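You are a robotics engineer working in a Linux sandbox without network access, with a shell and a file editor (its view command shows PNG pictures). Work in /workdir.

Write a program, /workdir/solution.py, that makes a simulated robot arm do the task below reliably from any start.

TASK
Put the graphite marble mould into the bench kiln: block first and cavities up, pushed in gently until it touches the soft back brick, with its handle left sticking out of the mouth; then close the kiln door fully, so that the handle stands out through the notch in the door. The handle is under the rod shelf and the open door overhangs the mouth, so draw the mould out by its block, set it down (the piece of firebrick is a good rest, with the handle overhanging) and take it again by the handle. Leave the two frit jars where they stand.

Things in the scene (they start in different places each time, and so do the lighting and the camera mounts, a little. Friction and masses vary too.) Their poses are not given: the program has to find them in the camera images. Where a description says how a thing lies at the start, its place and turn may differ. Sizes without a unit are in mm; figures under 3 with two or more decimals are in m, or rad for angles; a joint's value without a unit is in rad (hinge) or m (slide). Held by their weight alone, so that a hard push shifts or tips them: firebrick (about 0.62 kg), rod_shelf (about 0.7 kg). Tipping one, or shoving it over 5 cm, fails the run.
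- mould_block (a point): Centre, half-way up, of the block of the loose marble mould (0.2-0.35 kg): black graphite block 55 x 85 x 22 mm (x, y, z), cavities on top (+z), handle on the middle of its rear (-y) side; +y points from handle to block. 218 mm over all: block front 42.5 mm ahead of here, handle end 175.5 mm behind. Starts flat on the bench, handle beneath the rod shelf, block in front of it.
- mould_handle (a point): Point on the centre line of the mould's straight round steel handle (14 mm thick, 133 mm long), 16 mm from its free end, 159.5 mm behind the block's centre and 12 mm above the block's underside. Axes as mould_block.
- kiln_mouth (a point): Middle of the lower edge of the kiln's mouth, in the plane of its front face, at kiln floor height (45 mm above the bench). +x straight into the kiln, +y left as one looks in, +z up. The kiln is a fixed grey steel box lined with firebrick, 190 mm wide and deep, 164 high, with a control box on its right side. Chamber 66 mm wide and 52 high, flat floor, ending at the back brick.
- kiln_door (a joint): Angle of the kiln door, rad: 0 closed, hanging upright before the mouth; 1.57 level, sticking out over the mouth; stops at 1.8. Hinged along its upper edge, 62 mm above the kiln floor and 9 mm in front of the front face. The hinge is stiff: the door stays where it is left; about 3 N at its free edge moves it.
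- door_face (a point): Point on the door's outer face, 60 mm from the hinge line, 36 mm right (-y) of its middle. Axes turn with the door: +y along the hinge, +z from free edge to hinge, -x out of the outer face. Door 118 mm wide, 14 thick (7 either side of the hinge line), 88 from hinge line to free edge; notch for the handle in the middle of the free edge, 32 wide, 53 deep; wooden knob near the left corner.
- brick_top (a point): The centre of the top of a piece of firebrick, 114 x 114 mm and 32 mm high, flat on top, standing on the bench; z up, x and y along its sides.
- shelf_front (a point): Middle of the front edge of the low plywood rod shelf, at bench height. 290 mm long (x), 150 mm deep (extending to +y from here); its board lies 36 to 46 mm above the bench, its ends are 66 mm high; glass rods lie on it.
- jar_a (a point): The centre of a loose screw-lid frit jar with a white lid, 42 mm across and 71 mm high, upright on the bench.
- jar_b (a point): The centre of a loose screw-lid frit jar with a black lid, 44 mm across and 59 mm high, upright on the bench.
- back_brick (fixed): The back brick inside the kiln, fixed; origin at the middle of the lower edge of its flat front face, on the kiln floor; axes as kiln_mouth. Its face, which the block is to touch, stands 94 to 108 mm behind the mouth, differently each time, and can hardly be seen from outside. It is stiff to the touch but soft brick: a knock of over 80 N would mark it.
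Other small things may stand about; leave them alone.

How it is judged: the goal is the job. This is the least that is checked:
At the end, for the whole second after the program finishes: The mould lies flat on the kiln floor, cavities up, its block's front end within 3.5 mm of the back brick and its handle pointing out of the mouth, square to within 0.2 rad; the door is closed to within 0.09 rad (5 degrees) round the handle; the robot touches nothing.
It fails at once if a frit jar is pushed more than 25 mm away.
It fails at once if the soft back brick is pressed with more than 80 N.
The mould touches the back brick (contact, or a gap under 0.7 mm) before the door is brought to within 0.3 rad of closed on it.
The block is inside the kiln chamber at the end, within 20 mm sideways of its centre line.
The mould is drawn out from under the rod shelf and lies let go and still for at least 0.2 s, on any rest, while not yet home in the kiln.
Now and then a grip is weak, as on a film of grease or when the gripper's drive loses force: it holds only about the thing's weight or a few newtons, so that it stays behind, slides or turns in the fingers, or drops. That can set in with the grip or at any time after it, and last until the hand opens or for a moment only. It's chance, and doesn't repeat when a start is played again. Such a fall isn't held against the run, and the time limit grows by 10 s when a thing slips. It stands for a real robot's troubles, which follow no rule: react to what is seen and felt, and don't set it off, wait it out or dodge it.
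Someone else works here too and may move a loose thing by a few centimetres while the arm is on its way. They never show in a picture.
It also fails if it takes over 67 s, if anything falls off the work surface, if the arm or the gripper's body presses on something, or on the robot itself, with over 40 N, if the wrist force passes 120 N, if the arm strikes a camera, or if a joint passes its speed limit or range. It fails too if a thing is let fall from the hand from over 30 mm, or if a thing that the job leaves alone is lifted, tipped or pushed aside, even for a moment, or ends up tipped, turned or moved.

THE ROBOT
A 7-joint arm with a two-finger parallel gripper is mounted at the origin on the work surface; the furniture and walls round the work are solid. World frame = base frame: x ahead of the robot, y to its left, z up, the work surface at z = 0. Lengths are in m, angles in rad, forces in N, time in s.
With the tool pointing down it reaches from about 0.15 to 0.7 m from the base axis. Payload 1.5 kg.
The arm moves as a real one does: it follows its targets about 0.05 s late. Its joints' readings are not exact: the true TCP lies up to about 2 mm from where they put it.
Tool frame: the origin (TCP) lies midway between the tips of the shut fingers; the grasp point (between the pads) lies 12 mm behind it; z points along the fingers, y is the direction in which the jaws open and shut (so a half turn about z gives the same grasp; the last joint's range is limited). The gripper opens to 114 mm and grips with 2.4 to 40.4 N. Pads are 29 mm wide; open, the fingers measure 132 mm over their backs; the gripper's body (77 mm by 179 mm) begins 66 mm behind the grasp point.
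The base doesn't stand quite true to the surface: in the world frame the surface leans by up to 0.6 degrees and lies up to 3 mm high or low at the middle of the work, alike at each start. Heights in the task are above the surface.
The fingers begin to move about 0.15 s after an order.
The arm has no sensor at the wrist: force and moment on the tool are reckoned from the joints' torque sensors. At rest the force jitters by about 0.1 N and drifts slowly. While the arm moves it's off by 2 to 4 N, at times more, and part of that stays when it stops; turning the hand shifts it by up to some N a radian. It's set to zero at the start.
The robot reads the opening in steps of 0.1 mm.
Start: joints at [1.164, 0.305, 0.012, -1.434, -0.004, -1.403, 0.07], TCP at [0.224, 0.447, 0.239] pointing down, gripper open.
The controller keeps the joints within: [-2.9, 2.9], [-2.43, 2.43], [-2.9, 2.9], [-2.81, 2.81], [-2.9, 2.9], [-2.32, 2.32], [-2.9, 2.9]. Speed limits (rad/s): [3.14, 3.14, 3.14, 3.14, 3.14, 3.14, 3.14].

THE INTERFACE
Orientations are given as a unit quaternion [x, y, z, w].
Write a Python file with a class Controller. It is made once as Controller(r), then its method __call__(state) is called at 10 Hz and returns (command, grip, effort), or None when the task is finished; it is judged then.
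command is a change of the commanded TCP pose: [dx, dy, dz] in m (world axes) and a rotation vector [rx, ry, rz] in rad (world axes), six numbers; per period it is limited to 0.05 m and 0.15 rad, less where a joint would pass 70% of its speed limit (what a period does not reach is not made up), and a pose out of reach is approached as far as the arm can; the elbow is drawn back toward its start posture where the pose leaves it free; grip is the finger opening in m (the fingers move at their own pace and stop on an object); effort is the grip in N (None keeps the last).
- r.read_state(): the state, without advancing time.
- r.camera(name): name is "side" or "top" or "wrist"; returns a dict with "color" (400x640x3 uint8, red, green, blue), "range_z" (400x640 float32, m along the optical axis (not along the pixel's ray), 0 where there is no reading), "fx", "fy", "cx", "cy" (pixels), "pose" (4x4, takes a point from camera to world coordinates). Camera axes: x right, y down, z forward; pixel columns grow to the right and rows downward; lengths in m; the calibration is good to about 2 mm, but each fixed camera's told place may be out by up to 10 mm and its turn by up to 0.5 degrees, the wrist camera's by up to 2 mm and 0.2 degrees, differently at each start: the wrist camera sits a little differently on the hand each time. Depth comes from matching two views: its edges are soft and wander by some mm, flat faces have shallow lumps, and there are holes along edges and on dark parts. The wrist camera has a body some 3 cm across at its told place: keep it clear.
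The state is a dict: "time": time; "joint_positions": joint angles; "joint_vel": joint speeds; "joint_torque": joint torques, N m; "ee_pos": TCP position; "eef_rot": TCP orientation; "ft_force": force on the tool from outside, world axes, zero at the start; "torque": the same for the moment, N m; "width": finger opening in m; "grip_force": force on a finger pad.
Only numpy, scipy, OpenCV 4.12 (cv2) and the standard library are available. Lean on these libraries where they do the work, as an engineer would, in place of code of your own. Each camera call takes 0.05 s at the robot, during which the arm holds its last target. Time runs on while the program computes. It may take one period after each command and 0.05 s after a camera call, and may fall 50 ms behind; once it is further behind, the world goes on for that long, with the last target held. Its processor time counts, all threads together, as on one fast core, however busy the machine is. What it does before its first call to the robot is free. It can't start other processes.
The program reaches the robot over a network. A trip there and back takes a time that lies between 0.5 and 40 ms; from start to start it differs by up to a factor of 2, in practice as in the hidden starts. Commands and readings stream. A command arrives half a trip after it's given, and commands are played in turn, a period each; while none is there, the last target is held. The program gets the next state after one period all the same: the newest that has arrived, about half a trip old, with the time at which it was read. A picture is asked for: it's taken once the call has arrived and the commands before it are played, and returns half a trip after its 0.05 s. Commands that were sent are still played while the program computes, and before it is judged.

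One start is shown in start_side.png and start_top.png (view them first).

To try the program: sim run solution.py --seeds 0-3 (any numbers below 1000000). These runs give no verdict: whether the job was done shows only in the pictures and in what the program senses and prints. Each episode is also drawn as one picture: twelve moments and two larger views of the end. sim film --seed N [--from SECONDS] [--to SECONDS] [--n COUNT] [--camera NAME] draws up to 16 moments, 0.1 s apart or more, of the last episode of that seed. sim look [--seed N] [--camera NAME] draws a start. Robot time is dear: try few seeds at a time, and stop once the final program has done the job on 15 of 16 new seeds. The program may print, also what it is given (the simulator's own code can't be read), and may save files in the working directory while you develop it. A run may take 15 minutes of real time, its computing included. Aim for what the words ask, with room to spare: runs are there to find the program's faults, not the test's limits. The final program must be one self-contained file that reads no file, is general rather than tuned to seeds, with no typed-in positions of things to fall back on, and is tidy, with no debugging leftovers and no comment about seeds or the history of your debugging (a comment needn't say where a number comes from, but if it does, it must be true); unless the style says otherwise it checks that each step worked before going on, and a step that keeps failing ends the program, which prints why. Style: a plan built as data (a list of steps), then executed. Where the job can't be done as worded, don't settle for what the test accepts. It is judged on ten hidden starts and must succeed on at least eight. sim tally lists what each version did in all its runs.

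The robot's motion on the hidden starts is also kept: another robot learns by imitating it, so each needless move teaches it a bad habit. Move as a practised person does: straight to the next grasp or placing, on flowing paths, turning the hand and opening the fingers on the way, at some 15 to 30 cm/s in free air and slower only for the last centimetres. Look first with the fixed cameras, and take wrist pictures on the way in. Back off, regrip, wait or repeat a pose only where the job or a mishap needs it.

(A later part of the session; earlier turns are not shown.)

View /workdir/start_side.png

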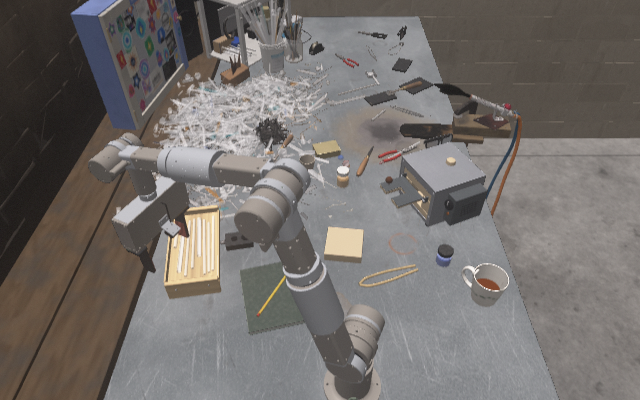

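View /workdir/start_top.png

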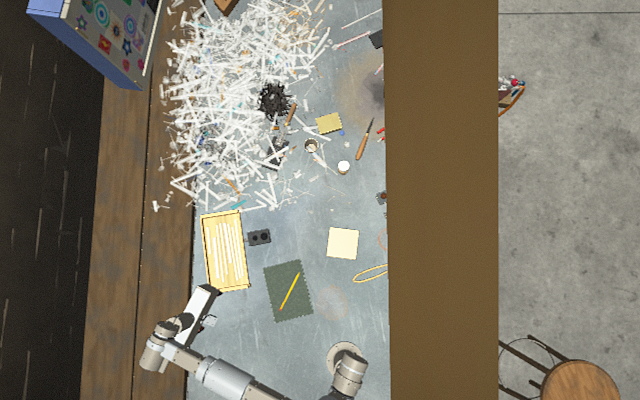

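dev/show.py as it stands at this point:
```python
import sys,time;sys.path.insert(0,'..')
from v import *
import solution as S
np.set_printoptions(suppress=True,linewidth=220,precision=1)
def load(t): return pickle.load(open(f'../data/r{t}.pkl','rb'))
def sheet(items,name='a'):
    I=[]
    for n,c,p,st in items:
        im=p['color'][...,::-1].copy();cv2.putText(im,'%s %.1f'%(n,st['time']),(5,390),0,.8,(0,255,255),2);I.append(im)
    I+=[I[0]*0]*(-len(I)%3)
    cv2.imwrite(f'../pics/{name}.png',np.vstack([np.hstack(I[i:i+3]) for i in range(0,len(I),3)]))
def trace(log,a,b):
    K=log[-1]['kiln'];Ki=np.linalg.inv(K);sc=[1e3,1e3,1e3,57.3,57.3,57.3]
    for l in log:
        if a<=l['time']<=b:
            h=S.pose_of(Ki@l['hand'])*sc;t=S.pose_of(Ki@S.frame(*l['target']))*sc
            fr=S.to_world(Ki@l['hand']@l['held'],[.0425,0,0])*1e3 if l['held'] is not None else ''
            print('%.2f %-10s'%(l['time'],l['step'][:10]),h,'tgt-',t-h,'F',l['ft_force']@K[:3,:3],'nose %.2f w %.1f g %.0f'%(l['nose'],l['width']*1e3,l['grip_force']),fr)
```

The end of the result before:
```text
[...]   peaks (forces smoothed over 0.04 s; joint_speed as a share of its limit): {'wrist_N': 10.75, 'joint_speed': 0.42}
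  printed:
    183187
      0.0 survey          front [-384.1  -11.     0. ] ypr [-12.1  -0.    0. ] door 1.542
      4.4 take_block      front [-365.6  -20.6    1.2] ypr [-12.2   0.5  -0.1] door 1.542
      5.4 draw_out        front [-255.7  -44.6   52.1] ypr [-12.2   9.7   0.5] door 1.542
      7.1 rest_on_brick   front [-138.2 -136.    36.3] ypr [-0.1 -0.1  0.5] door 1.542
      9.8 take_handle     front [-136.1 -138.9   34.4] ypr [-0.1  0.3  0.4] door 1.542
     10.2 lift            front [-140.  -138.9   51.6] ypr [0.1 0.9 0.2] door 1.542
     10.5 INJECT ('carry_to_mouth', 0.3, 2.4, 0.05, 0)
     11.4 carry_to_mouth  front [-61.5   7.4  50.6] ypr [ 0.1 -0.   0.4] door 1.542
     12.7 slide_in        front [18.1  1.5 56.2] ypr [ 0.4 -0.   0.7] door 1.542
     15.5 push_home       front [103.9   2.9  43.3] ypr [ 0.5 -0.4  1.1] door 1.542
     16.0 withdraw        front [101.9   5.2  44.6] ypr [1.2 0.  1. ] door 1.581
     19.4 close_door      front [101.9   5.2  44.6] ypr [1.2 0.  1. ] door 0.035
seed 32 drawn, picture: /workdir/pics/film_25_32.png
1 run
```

```bash
cd /workdir/dev; python3 - <<'E'
from show import *
l,p=load('945826');trace(l,9.4,10.9);print();trace(l,26.8,35.4)
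sheet([q for q in p if q[1]=='wrist' and (14<q[3]['time']<22 or q[3]['time']>26)][:15])
E
```

View /workdir/pics/a.png

```text
9.42 take_handl [-404.9  -87.1   42.4   -2.    40.2    0.2] tgt- [-2.  -0.7  0.3  0.4 -0.1 -0.2] F [-1.  -1.1  2.2] nose 0.00 w 18.5 g 0 
9.52 lift       [-405.   -87.6   42.3   -2.    40.2    0.2] tgt- [-1.9 -0.3  3.1  0.4  0.1 -0.2] F [-0.8 -1.6  2.2] nose 0.00 w 13.4 g 40 [-208.   -94.1   31.8]
9.62 lift       [-405.2  -87.8   42.4   -1.9   40.3    0.1] tgt- [-1.7 -0.1  9.4  0.3  0.5 -0.1] F [-0.  -1.5  0.8] nose 0.00 w 13.4 g 40 [-208.1  -94.1   32. ]
9.72 lift       [-405.8  -89.8   43.6   -0.9   40.6   -0.8] tgt- [-0.9  2.1 14.7 -0.7  0.8  0.8] F [-1.4 -0.9 -0.8] nose 0.00 w 13.4 g 40 [-208.6  -94.6   34.3]
9.82 lift       [-405.5  -90.2   51.1   -1.6   41.5   -0.3] tgt- [ 1.9  4.6 12.6 -0.   0.2  0.3] F [2.7 0.1 0.9] nose 0.00 w 13.6 g 21 [-208.3  -96.3   44.8]
9.92 recover    [-406.9  -88.9   57.4   -1.4   41.6   -0.2] tgt- [ 3.3  3.3  6.3 -0.1  0.1  0.2] F [-1.2 -0.5 -0. ] nose 0.00 w 13.6 g 17 [-209.7  -94.4   51.6]
10.02 recover    [-407.3  -86.6   61.5   -1.3   41.6   -0. ] tgt- [ 3.7  1.   2.2 -0.3  0.1  0. ] F [-2.4 -1.2 -0. ] nose 0.00 w 13.3 g 40 [-209.9  -91.    55.6]
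10.12 recover    [-407.   -86.4   61.9   -1.1   41.6   -0.1] tgt- [ 2.9  0.8 -0.2 -0.5 -0.   0.1] F [-1.4 -2.  -0.7] nose 0.00 w 13.3 g 40 [-212.3  -90.    31.6]
10.29 recover    [-405.6  -86.    62.2   -1.3   41.6   -0.1] tgt- [ 0.2  0.4 -5.6 -0.3 -0.5  0.1] F [-1.8 -0.9 -0.9] nose 0.00 w 13.3 g 40 [-211.   -90.1   31.9]
10.39 recover    [-405.   -84.6   61.5   -2.1   41.4    0.5] tgt- [ -1.8  -1.  -10.5   0.5  -0.7  -0.5] F [-0.4 -2.4 -0.3] nose 0.00 w 13.3 g 40 [-210.5  -89.7   30.6]
10.49 recover    [-404.7  -83.1   59.4   -2.4   41.     0.9] tgt- [ -3.4  -2.4 -13.5   0.8  -0.8  -0.9] F [-1.2 -2.5  2.1] nose 0.00 w 13.3 g 40 [-210.4  -88.5   27.3]
10.59 recover    [-405.2  -83.3   54.4   -2.3   40.8    0.7] tgt- [ -3.4  -2.2 -10.4   0.8  -0.7  -0.7] F [-1.6 -1.6  3.4] nose 0.00 w 13.3 g 40 [-211.1  -88.7   21.5]
10.69 recover    [-406.1  -83.5   48.2   -2.2   40.3    0.6] tgt- [-2.5 -2.  -4.2  0.6 -0.2 -0.6] F [-2.6 -2.5  3.4] nose 0.00 w 13.3 g 40 
10.79 recover    [-406.3  -83.8   45.7   -2.1   40.2    0.4] tgt- [-2.3 -1.7 -1.8  0.5 -0.1 -0.4] F [-1.4  0.1  4.1] nose 0.00 w 13.4 g 40 
10.89 recover    [-407.6  -84.3   43.6   -1.9   39.8    0.2] tgt- [-1.  -1.2  0.4  0.3  0.3 -0.2] F [-0.2 -1.6  1.7] nose 0.00 w 14.7 g 0 

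26.82 slide_in   [-197.7   -0.4   68.5    0.5   40.5    0.1] tgt- [12.1 -0.3  0.3  0.   0.  -0.1] F [-2.5 -1.4 -1.5] nose 0.00 w 13.4 g 40 [-0.1  2.1 56.5]
26.92 slide_in   [-191.5   -0.3   68.5    0.6   40.5    0.1] tgt- [12.5 -0.4 -0.1 -0.  -0.  -0.1] F [-2.  -1.4 -1.5] nose 0.00 w 13.4 g 40 [ 6.1  2.4 56.5]
27.02 push_home  [-184.2   -0.4   68.3    0.6   40.5    0.1] tgt- [12.1 -0.3 -1.2 -0.  -0.  -0.1] F [-0.6  0.4 -0.6] nose 0.00 w 13.4 g 40 [13.3  2.3 56.4]
27.19 push_home  [-173.9   -1.2   68.1   -0.3   40.6    0.4] tgt- [ 8.7  0.5 -2.3  0.8 -0.1 -0.4] F [-1.6 -0.6  1.3] nose 0.00 w 13.4 g 40 [23.6 -0.7 56.5]
27.29 push_home  [-171.2   -0.    66.6    1.    40.4   -0.1] tgt- [12.8 -0.6 -2.1 -0.5  0.1  0.1] F [-2.6 -1.2  0.4] nose 0.00 w 13.4 g 40 [26.2  3.6 54.5]
27.39 push_home  [-164.2    0.2   66.1    0.6   40.4    0.1] tgt- [12.7 -0.8 -2.8 -0.1  0.1 -0.1] F [-1.3 -0.9 -1.1] nose 0.00 w 13.4 g 40 [33.2  3.2 53.9]
27.49 push_home  [-156.    -0.    65.7   -0.3   40.4    0.7] tgt- [11.3 -0.5 -3.6  0.8  0.1 -0.7] F [-0.6 -0.4 -1.4] nose 0.00 w 13.4 g 40 [41.5  1.2 53.5]
27.59 push_home  [-147.8   -0.1   64.9   -0.2   40.4    0.6] tgt- [10.  -0.4 -4.1  0.7  0.  -0.6] F [-2.5 -1.5 -1.3] nose 0.00 w 13.4 g 40 [49.7  1.1 52.8]
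27.69 push_home  [-139.8   -0.7   62.9   -0.3   40.5    0.5] tgt- [ 8.9  0.1 -3.4  0.7  0.  -0.5] F [-2.3 -0.3 -1.7] nose 0.00 w 13.4 g 40 [57.7  0.1 50.8]
27.79 push_home  [-133.6   -0.6   60.9   -0.1   40.5    0.3] tgt- [ 9.5  0.1 -2.7  0.5  0.  -0.3] F [-0.9 -0.6 -0.8] nose 0.00 w 13.4 g 40 [63.9  0.5 48.8]
27.89 push_home  [-127.7   -0.4   59.     0.2   40.5    0.2] tgt- [ 9.4 -0.  -1.6  0.3  0.  -0.2] F [-2.2 -2.7  0.2] nose 0.00 w 13.4 g 40 [69.8  1.2 47. ]
27.99 push_home  [-121.3   -0.5   57.6    0.3   40.5    0.1] tgt- [ 5.9  0.  -0.2  0.2  0.  -0.1] F [-1.1 -0.4 -1.4] nose 0.00 w 13.4 g 40 [76.2  1.2 45.6]
28.09 push_home  [-115.8   -0.6   57.8    0.1   40.6    0.2] tgt- [ 2.4  0.1 -0.4  0.3 -0.1 -0.2] F [-1.5 -2.4 -0.5] nose 0.00 w 13.7 g 15 [81.7  0.9 46.2]
28.19 push_home  [-114.    -0.4   57.5    0.2   40.5    0.2] tgt- [ 2.7 -0.1 -0.1  0.3 -0.1 -0.2] F [-2.9 -2.5  0.6] nose 0.00 w 13.7 g 15 [83.5  1.1 45.7]
28.29 push_home  [-112.5   -0.1   57.7    0.3   40.6    0.1] tgt- [ 3.3 -0.4 -0.3  0.2 -0.1 -0.1] F [-3.  -2.6  1.2] nose 0.00 w 13.7 g 15 [85.   1.7 46. ]
28.39 push_home  [-111.4    0.1   57.5    0.4   40.5    0.1] tgt- [ 4.3 -0.6 -0.2  0.1 -0.1 -0.1] F [-1.4 -2.   1.2] nose 0.00 w 13.7 g 15 [86.1  2.3 45.8]
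28.49 push_home  [-110.4    0.4   57.2    0.5   40.5    0.1] tgt- [ 5.5 -0.9  0.  -0.  -0.  -0.1] F [-2.1 -0.9  1. ] nose 0.00 w 13.7 g 15 [87.1  2.9 45.4]
28.59 push_home  [-107.8    0.5   57.1    0.5   40.5    0.1] tgt- [ 4.9 -1.   0.1 -0.1 -0.  -0.1] F [-2.4 -0.8  1.3] nose 0.00 w 13.7 g 15 [89.7  3.1 45.3]
28.69 push_home  [-105.     0.2   57.     0.5   40.5    0. ] tgt- [ 4.2 -0.7  0.2 -0.1 -0.  -0. ] F [-1.8  1.1  0.1] nose 0.00 w 13.7 g 15 [92.5  2.7 45.2]
28.79 push_home  [-102.5    0.    56.8    0.5   40.5    0. ] tgt- [ 3.9 -0.5  0.4 -0.   0.  -0. ] F [-2.3 -0.8  1. ] nose 0.00 w 13.7 g 15 [95.   2.3 44.8]
28.89 push_home  [-102.2    0.7   56.3    0.2   40.3    0.3] tgt- [ 5.7 -1.2  0.9  0.2  0.2 -0.3] F [-6.2 -1.1  3.5] nose 0.00 w 13.7 g 15 [95.2  2.7 43.8]
28.99 push_home  [-100.8    0.8   56.3    0.3   40.3    0.3] tgt- [ 6.4 -1.3  0.9  0.2  0.2 -0.3] F [-7.  -1.9  3.1] nose 0.00 w 13.7 g 15 [96.6  3.  43.7]
29.09 push_home  [-98.5   0.8  56.3   0.3  40.3   0.3] tgt- [ 6.2 -1.3  0.8  0.1  0.1 -0.3] F [-6.5 -1.7  2.4] nose 0.00 w 13.7 g 15 [98.9  3.1 43.8]
29.19 push_home  [-95.9   0.8  56.4   0.3  40.3   0.3] tgt- [ 5.7 -1.3  0.7  0.1  0.1 -0.3] F [-6.5  0.1  2.3] nose 0.00 w 13.7 g 15 [101.5   3.2  44. ]
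29.29 push_home  [-93.    0.9  56.5   0.3  40.4   0.3] tgt- [ 4.9 -1.3  0.5  0.1  0.1 -0.3] F [-6.1 -0.1  1.7] nose 0.00 w 13.7 g 15 [104.5   3.2  44.2]
29.39 push_home  [-90.3   0.7  56.6   0.4  40.4   0.2] tgt- [ 4.3 -1.2  0.4  0.1  0.1 -0.2] F [-5.4 -0.4  1.9] nose 0.00 w 13.7 g 15 [107.1   3.   44.4]
29.49 push_home  [-87.8   0.5  56.7   0.4  40.4   0.2] tgt- [ 4.  -1.   0.4  0.1  0.  -0.2] F [-5.8 -0.2  3.7] nose 0.00 w 13.7 g 15 [109.6   2.8  44.6]
29.59 push_home  [-85.5   0.4  56.7   0.4  40.5   0.2] tgt- [ 3.  -0.9  0.3  0.1  0.  -0.2] F [-6.8 -0.8  3.3] nose 0.00 w 13.7 g 15 [112.    2.6  44.6]
29.69 push_home  [-83.4   0.2  56.7   0.4  40.5   0.1] tgt- [ 1.9 -0.7  0.3  0.   0.  -0.1] F [-6.2 -0.2  3.6] nose 0.00 w 13.7 g 15 [114.1   2.5  44.7]
29.79 push_home  [-82.1   0.1  56.7   0.5  40.5   0. ] tgt- [ 0.7 -0.6  0.3 -0.1 -0.  -0. ] F [-4.6  0.4  4. ] nose 0.00 w 13.7 g 15 [115.3   2.5  44.7]
29.89 push_home  [-81.3  -0.1  56.7   0.7  40.5  -0.1] tgt- [-0.2 -0.3  0.3 -0.2 -0.   0.1] F [-6.1 -0.1  3.5] nose 0.00 w 13.7 g 15 [116.2   2.5  44.7]
29.99 push_home  [-81.3  -0.2  56.7   0.8  40.5  -0.2] tgt- [-0.2 -0.3  0.3 -0.3 -0.   0.2] F [-6.2 -0.2  3.8] nose 0.00 w 13.7 g 15 [116.2   2.5  44.7]
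30.09 push_home  [-81.3  -0.2  56.7   0.7  40.5  -0.1] tgt- [ 0.  0.  0. -0.  0.  0.] F [-6.1 -0.2  4.2] nose 0.00 w 13.7 g 15 [116.2   2.3  44.7]
30.19 recover    [-81.2  -0.2  56.7   0.6  40.5  -0.1] tgt- [-0.1 -0.   0.   0.1 -0.  -0. ] F [-6.9 -0.3  4.2] nose 0.00 w 13.7 g 15 [116.3   2.2  44.8]
30.29 recover    [-80.7  -0.2  56.6   0.6  40.6  -0.1] tgt- [-0.6 -0.   0.1  0.  -0.1 -0. ] F [-6.4  0.7  2.8] nose 0.00 w 13.7 g 15 [116.8   2.3  44.8]
30.39 recover    [-80.7  -0.2  56.6   0.6  40.6  -0.1] tgt- [-0.9 -0.  -2.5  0.1 -0.1 -0. ] F [-6.6  0.6  2.9] nose 0.00 w 13.7 g 15 [109.4   2.   37.5]
30.56 recover    [-80.4  -0.2  56.    0.5  40.6  -0. ] tgt- [-2.1 -0.  -8.   0.2 -0.2 -0.1] F [-4.5  0.6  4.2] nose 0.00 w 13.7 g 15 [109.7   1.9  37. ]
30.66 recover    [-80.1  -0.4  52.7   0.5  40.7  -0. ] tgt- [ -3.2   0.1 -11.1   0.2  -0.3  -0. ] F [-6.   0.3  5.7] nose 0.00 w 13.7 g 15 [110.1   1.5  33.9]
30.76 recover    [-80.1  -0.7  46.4   0.5  40.6  -0.1] tgt- [ -4.1   0.5 -11.2   0.2  -0.3   0. ] F [-3.7  0.5  5.1] nose 0.00 w 13.7 g 15 [110.    1.1  27.4]
30.86 recover    [-79.6  -1.5  39.8   0.4  40.6  -0.1] tgt- [ -5.5   1.3 -11.    0.3  -0.4   0.1] F [-1.  -0.8  5.7] nose 0.00 w 13.7 g 15 [110.5  -0.   20.7]
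30.96 recover    [-79.6  -2.   33.5   0.3  40.5  -0.1] tgt- [ -6.3   1.8 -10.8   0.4  -0.4   0.1] F [-1.6 -0.5  4.6] nose 0.00 w 13.7 g 15 [110.5  -0.9  14.3]
31.06 recover    [-81.4  -2.6  26.5   0.1  40.4  -0.1] tgt- [-4.9  2.4 -6.4  0.6 -0.3  0.1] F [-2.3 -0.2  4.2] nose 0.00 w 13.7 g 15 [108.6  -2.    6.7]
31.16 recover    [-83.5  -2.5  20.8   0.   40.2   0. ] tgt- [-2.8  2.2 -0.7  0.6 -0.1 -0. ] F [-2.2 -2.2  3.7] nose 0.00 w 13.7 g 15 
31.26 recover    [-84.2  -2.   19.7  -0.3  40.2   0.3] tgt- [-2.1  1.7  0.4  0.9 -0.1 -0.3] F [-1.2 -2.   5. ] nose 0.00 w 13.7 g 15 
31.36 recover    [-85.1  -1.4  18.9   0.   40.1   0.3] tgt- [-1.1  1.1  1.2  0.6  0.  -0.3] F [-1.5 -1.3  1.3] nose 0.00 w 14.9 g 0 
31.46 recover    [-85.3  -0.9  18.7   0.2  40.1   0.2] tgt- [-3.2  0.7  4.   0.5  0.  -0.2] F [-0.6 -2.   3.4] nose 0.00 w 24.1 g 0 
31.56 recover    [-85.2  -1.4  18.9   0.3  40.1   0.1] tgt- [-7.7  1.   9.1  0.3 -0.  -0.1] F [-0.7 -0.3  1.4] nose 0.00 w 35.1 g 0 
31.66 recover    [-85.9  -4.1  20.6   0.4  40.3  -0.5] tgt- [-15.    3.7  17.    0.2  -0.2   0.5] F [ 2.  -0.6  0.2] nose 0.00 w 46.1 g 0 
31.76 recover    [-93.   -4.4  27.1   0.6  40.2  -0.6] tgt- [-17.5   3.9  21.8   0.1  -0.1   0.6] F [-0.  -2.4 -0.4] nose 0.00 w 49.6 g 0 
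31.86 recover    [-103.    -2.7   38.8    0.6   40.2   -0.3] tgt- [-17.    2.   21.4   0.1  -0.1   0.3] F [-1.1 -0.4  0.3] nose 0.00 w 50.0 g 0 
31.96 recover    [-113.8   -1.4   51.4    0.6   40.1   -0.1] tgt- [-15.7   0.7  20.1   0.1  -0.    0.1] F [-1.  -0.8  1.2] nose 0.00 w 50.0 g 0 
32.06 recover    [-124.1   -1.3   62.9    0.6   40.1   -0. ] tgt- [-13.5   0.4  18.2   0.1  -0.    0. ] F [-1.5 -1.   1. ] nose 0.00 w 50.0 g 0 
32.16 recover    [-133.8   -1.    73.9    0.7   40.1   -0. ] tgt- [-8.2  0.1 12.5 -0.  -0.   0. ] F [ 1.1 -0.   1.5] nose 0.00 w 50.0 g 0 
32.26 recover    [-142.7    0.2   82.2    0.9   40.     0.1] tgt- [-1.5 -1.1  6.8 -0.2  0.1 -0.1] F [-1.4  1.   1. ] nose 0.00 w 50.0 g 0 
32.36 take_handl [-144.9   -0.5   86.8    0.7   40.1    0.1] tgt- [-1.1 -0.7  0.6  0.   0.  -0.1] F [ 0.  -1.   2.1] nose 0.00 w 50.0 g 0 
32.52 take_handl [-145.1   -0.9   88.3    0.6   40.1    0.1] tgt- [ 0.5 -0.3 -3.8  0.2  0.  -0.1] F [-0.8 -0.2  1.2] nose 0.00 w 50.0 g 0 
32.62 take_handl [-145.1    0.2   87.9    0.3   40.     0.4] tgt- [ 5.2 -1.1 -9.   0.   0.1 -0.4] F [-1.1 -0.9  1.4] nose 0.00 w 50.0 g 0 
32.80 take_handl [-144.4    1.2   85.4    0.3   40.     0.6] tgt- [ 10.3  -1.9 -13.3  -0.3   0.1  -0.6] F [0.3 0.  4. ] nose 0.00 w 50.0 g 0 
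32.90 take_handl [-141.4    1.4   77.5    0.2   39.9    0.4] tgt- [ 11.4  -2.1 -10.3  -0.2   0.2  -0.4] F [-1.3 -0.8  1.4] nose 0.00 w 48.8 g 0 
33.00 take_handl [-134.7    0.5   69.8   -0.1   39.9    0.2] tgt- [ 8.6 -1.1 -7.3  0.1  0.2 -0.2] F [-2.  -0.5  1.6] nose 0.00 w 41.6 g 0 
33.10 take_handl [-127.5   -0.6   65.    -0.3   40.     0.2] tgt- [ 5.2 -0.1 -7.   0.3  0.1 -0.2] F [-1.  -1.   0.9] nose 0.00 w 40.2 g 0 
33.20 take_handl [-123.7   -0.7   60.3   -0.3   40.1    0.1] tgt- [ 2.8 -0.  -4.   0.3  0.  -0.1] F [-2.2 -1.6  1.6] nose 0.00 w 40.0 g 0 
33.30 take_handl [-120.9   -1.1   56.6   -0.3   40.1    0.1] tgt- [ 0.   0.4 -0.3  0.2  0.  -0.1] F [-0.9 -1.5  1.6] nose 0.00 w 40.0 g 0 
33.40 take_handl [-120.2   -0.9   55.6   -0.2   40.1    0.1] tgt- [-0.6  0.2  0.7  0.2  0.  -0.1] F [-0.  -0.8  2.4] nose 0.00 w 40.0 g 0 
33.50 take_handl [-120.3   -0.7   55.6   -0.2   40.1    0.1] tgt- [-0.6  0.1  0.7  0.2  0.  -0.1] F [ 0.2 -1.2  1.2] nose 0.00 w 38.8 g 0 
33.60 take_handl [-120.2   -0.8   55.6   -0.2   40.1    0.1] tgt- [-0.7  0.1  0.7  0.2  0.  -0.1] F [-0.2 -0.8  1. ] nose 0.00 w 29.6 g 0 
33.70 take_handl [-120.3   -0.7   55.6   -0.2   40.1    0.1] tgt- [-0.6  0.1  0.7  0.2  0.  -0.1] F [-0.5 -0.8  1.8] nose 0.00 w 18.5 g 0 
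33.80 push_home  [-120.2   -0.9   55.6   -0.4   40.1    0.2] tgt- [ 1.8  0.8  0.7  0.4  0.4 -0.2] F [-1.  -0.4  2.3] nose 0.00 w 13.4 g 40 [78.  -1.9 42.7]
33.90 push_home  [-119.9   -0.7   55.6   -0.4   40.2    0.2] tgt- [ 4.3  0.6  0.7  0.4  0.3 -0.2] F [-1.2 -1.1  2.2] nose 0.00 w 13.3 g 40 [78.4 -1.6 43.1]
34.00 push_home  [-119.2   -0.1   55.3   -0.2   40.4    0.2] tgt- [ 5.8  0.   1.   0.2  0.1 -0.2] F [-1.9 -0.3  1.2] nose 0.00 w 13.7 g 15 [79.1 -0.5 43.6]
34.10 push_home  [-118.3    1.    55.4    0.    40.4    0.2] tgt- [ 7.1 -1.1  0.9 -0.   0.1 -0.2] F [-2.4 -1.3  1.4] nose 0.00 w 13.7 g 15 [80.   1.6 43.6]
34.20 push_home  [-115.4    1.    55.6    0.2   40.5    0.1] tgt- [ 6.4 -1.1  0.7 -0.2  0.1 -0.1] F [-2.2 -0.8  0.9] nose 0.00 w 13.7 g 15 [82.9  1.9 43.9]
34.30 push_home  [-112.3    0.8   55.7    0.1   40.5    0.1] tgt- [ 5.5 -0.8  0.6 -0.1  0.1 -0.1] F [-1.7 -1.8  2. ] nose 0.00 w 13.7 g 15 [86.1  1.3 44. ]
34.40 push_home  [-109.2    0.5   55.7    0.    40.5    0.1] tgt- [ 4.6 -0.6  0.6 -0.   0.  -0.1] F [-2.1 -1.6  1.3] nose 0.00 w 13.7 g 15 [89.2  0.7 44.1]
34.50 push_home  [-106.4    0.3   55.7   -0.1   40.5    0.1] tgt- [ 4.  -0.4  0.6  0.1  0.  -0.1] F [-1.6 -1.6  1.4] nose 0.00 w 13.7 g 15 [91.9  0.2 44.2]
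34.60 push_home  [-103.9    0.3   55.7   -0.1   40.5    0.1] tgt- [ 3.6 -0.3  0.6  0.1  0.  -0.1] F [-1.9 -0.6  0. ] nose 0.00 w 13.7 g 15 [94.4  0.  44.2]
34.70 push_home  [-102.1    0.2   55.5   -0.2   40.4    0.1] tgt- [ 4.  -0.3  0.7  0.2  0.1 -0.1] F [-3.6 -0.9  2.6] nose 0.00 w 13.7 g 15 [96.2 -0.1 43.9]
34.80 push_home  [-102.1    0.7   55.3   -0.3   40.4    0.3] tgt- [ 6.2 -0.7  1.   0.3  0.2 -0.3] F [-7.1 -2.1  4. ] nose 0.00 w 13.7 g 15 [96.2  0.2 43.3]
34.90 push_home  [-102.1    1.    54.9   -0.3   40.3    0.3] tgt- [ 0.  0.  0.  0. -0. -0.] F [-9.8 -2.9  6. ] nose 0.00 w 13.7 g 15 [96.2  0.7 42.6]
35.00 push_home  [-102.2    1.2   54.8   -0.4   40.3    0.4] tgt- [ 0.  -0.2  0.1  0.   0.  -0.1] F [-8.  -3.5  3.5] nose 0.00 w 13.7 g 15 
35.10 push_home  [-102.2    1.4   55.    -0.6   40.3    0.6] tgt- [ 0.1 -0.4 -0.1  0.3 -0.1 -0.2] F [-4.6 -1.5  2.9] nose 0.00 w 13.7 g 15 
35.20 push_home  [-101.7    1.7   55.3   -0.4   40.4    0.5] tgt- [-0.4 -0.7 -0.4  0.1 -0.2 -0.2] F [-1.7 -1.4  1.5] nose 0.00 w 15.0 g 0 
35.30 withdraw   [-99.1   0.6  55.2  -0.4  40.4   0.3] tgt- [-4.9  0.3  1.9  0.1 -0.2 -0. ] F [ 0.  -1.  -0.5] nose 0.00 w 24.1 g 0 
35.40 withdraw   [-97.2  -1.1  55.5  -0.7  40.5   0.2] tgt- [-12.4   1.8   8.2   0.4  -0.3   0.1] F [-0.2 -0.1  2.7] nose 0.00 w 33.4 g 0
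```

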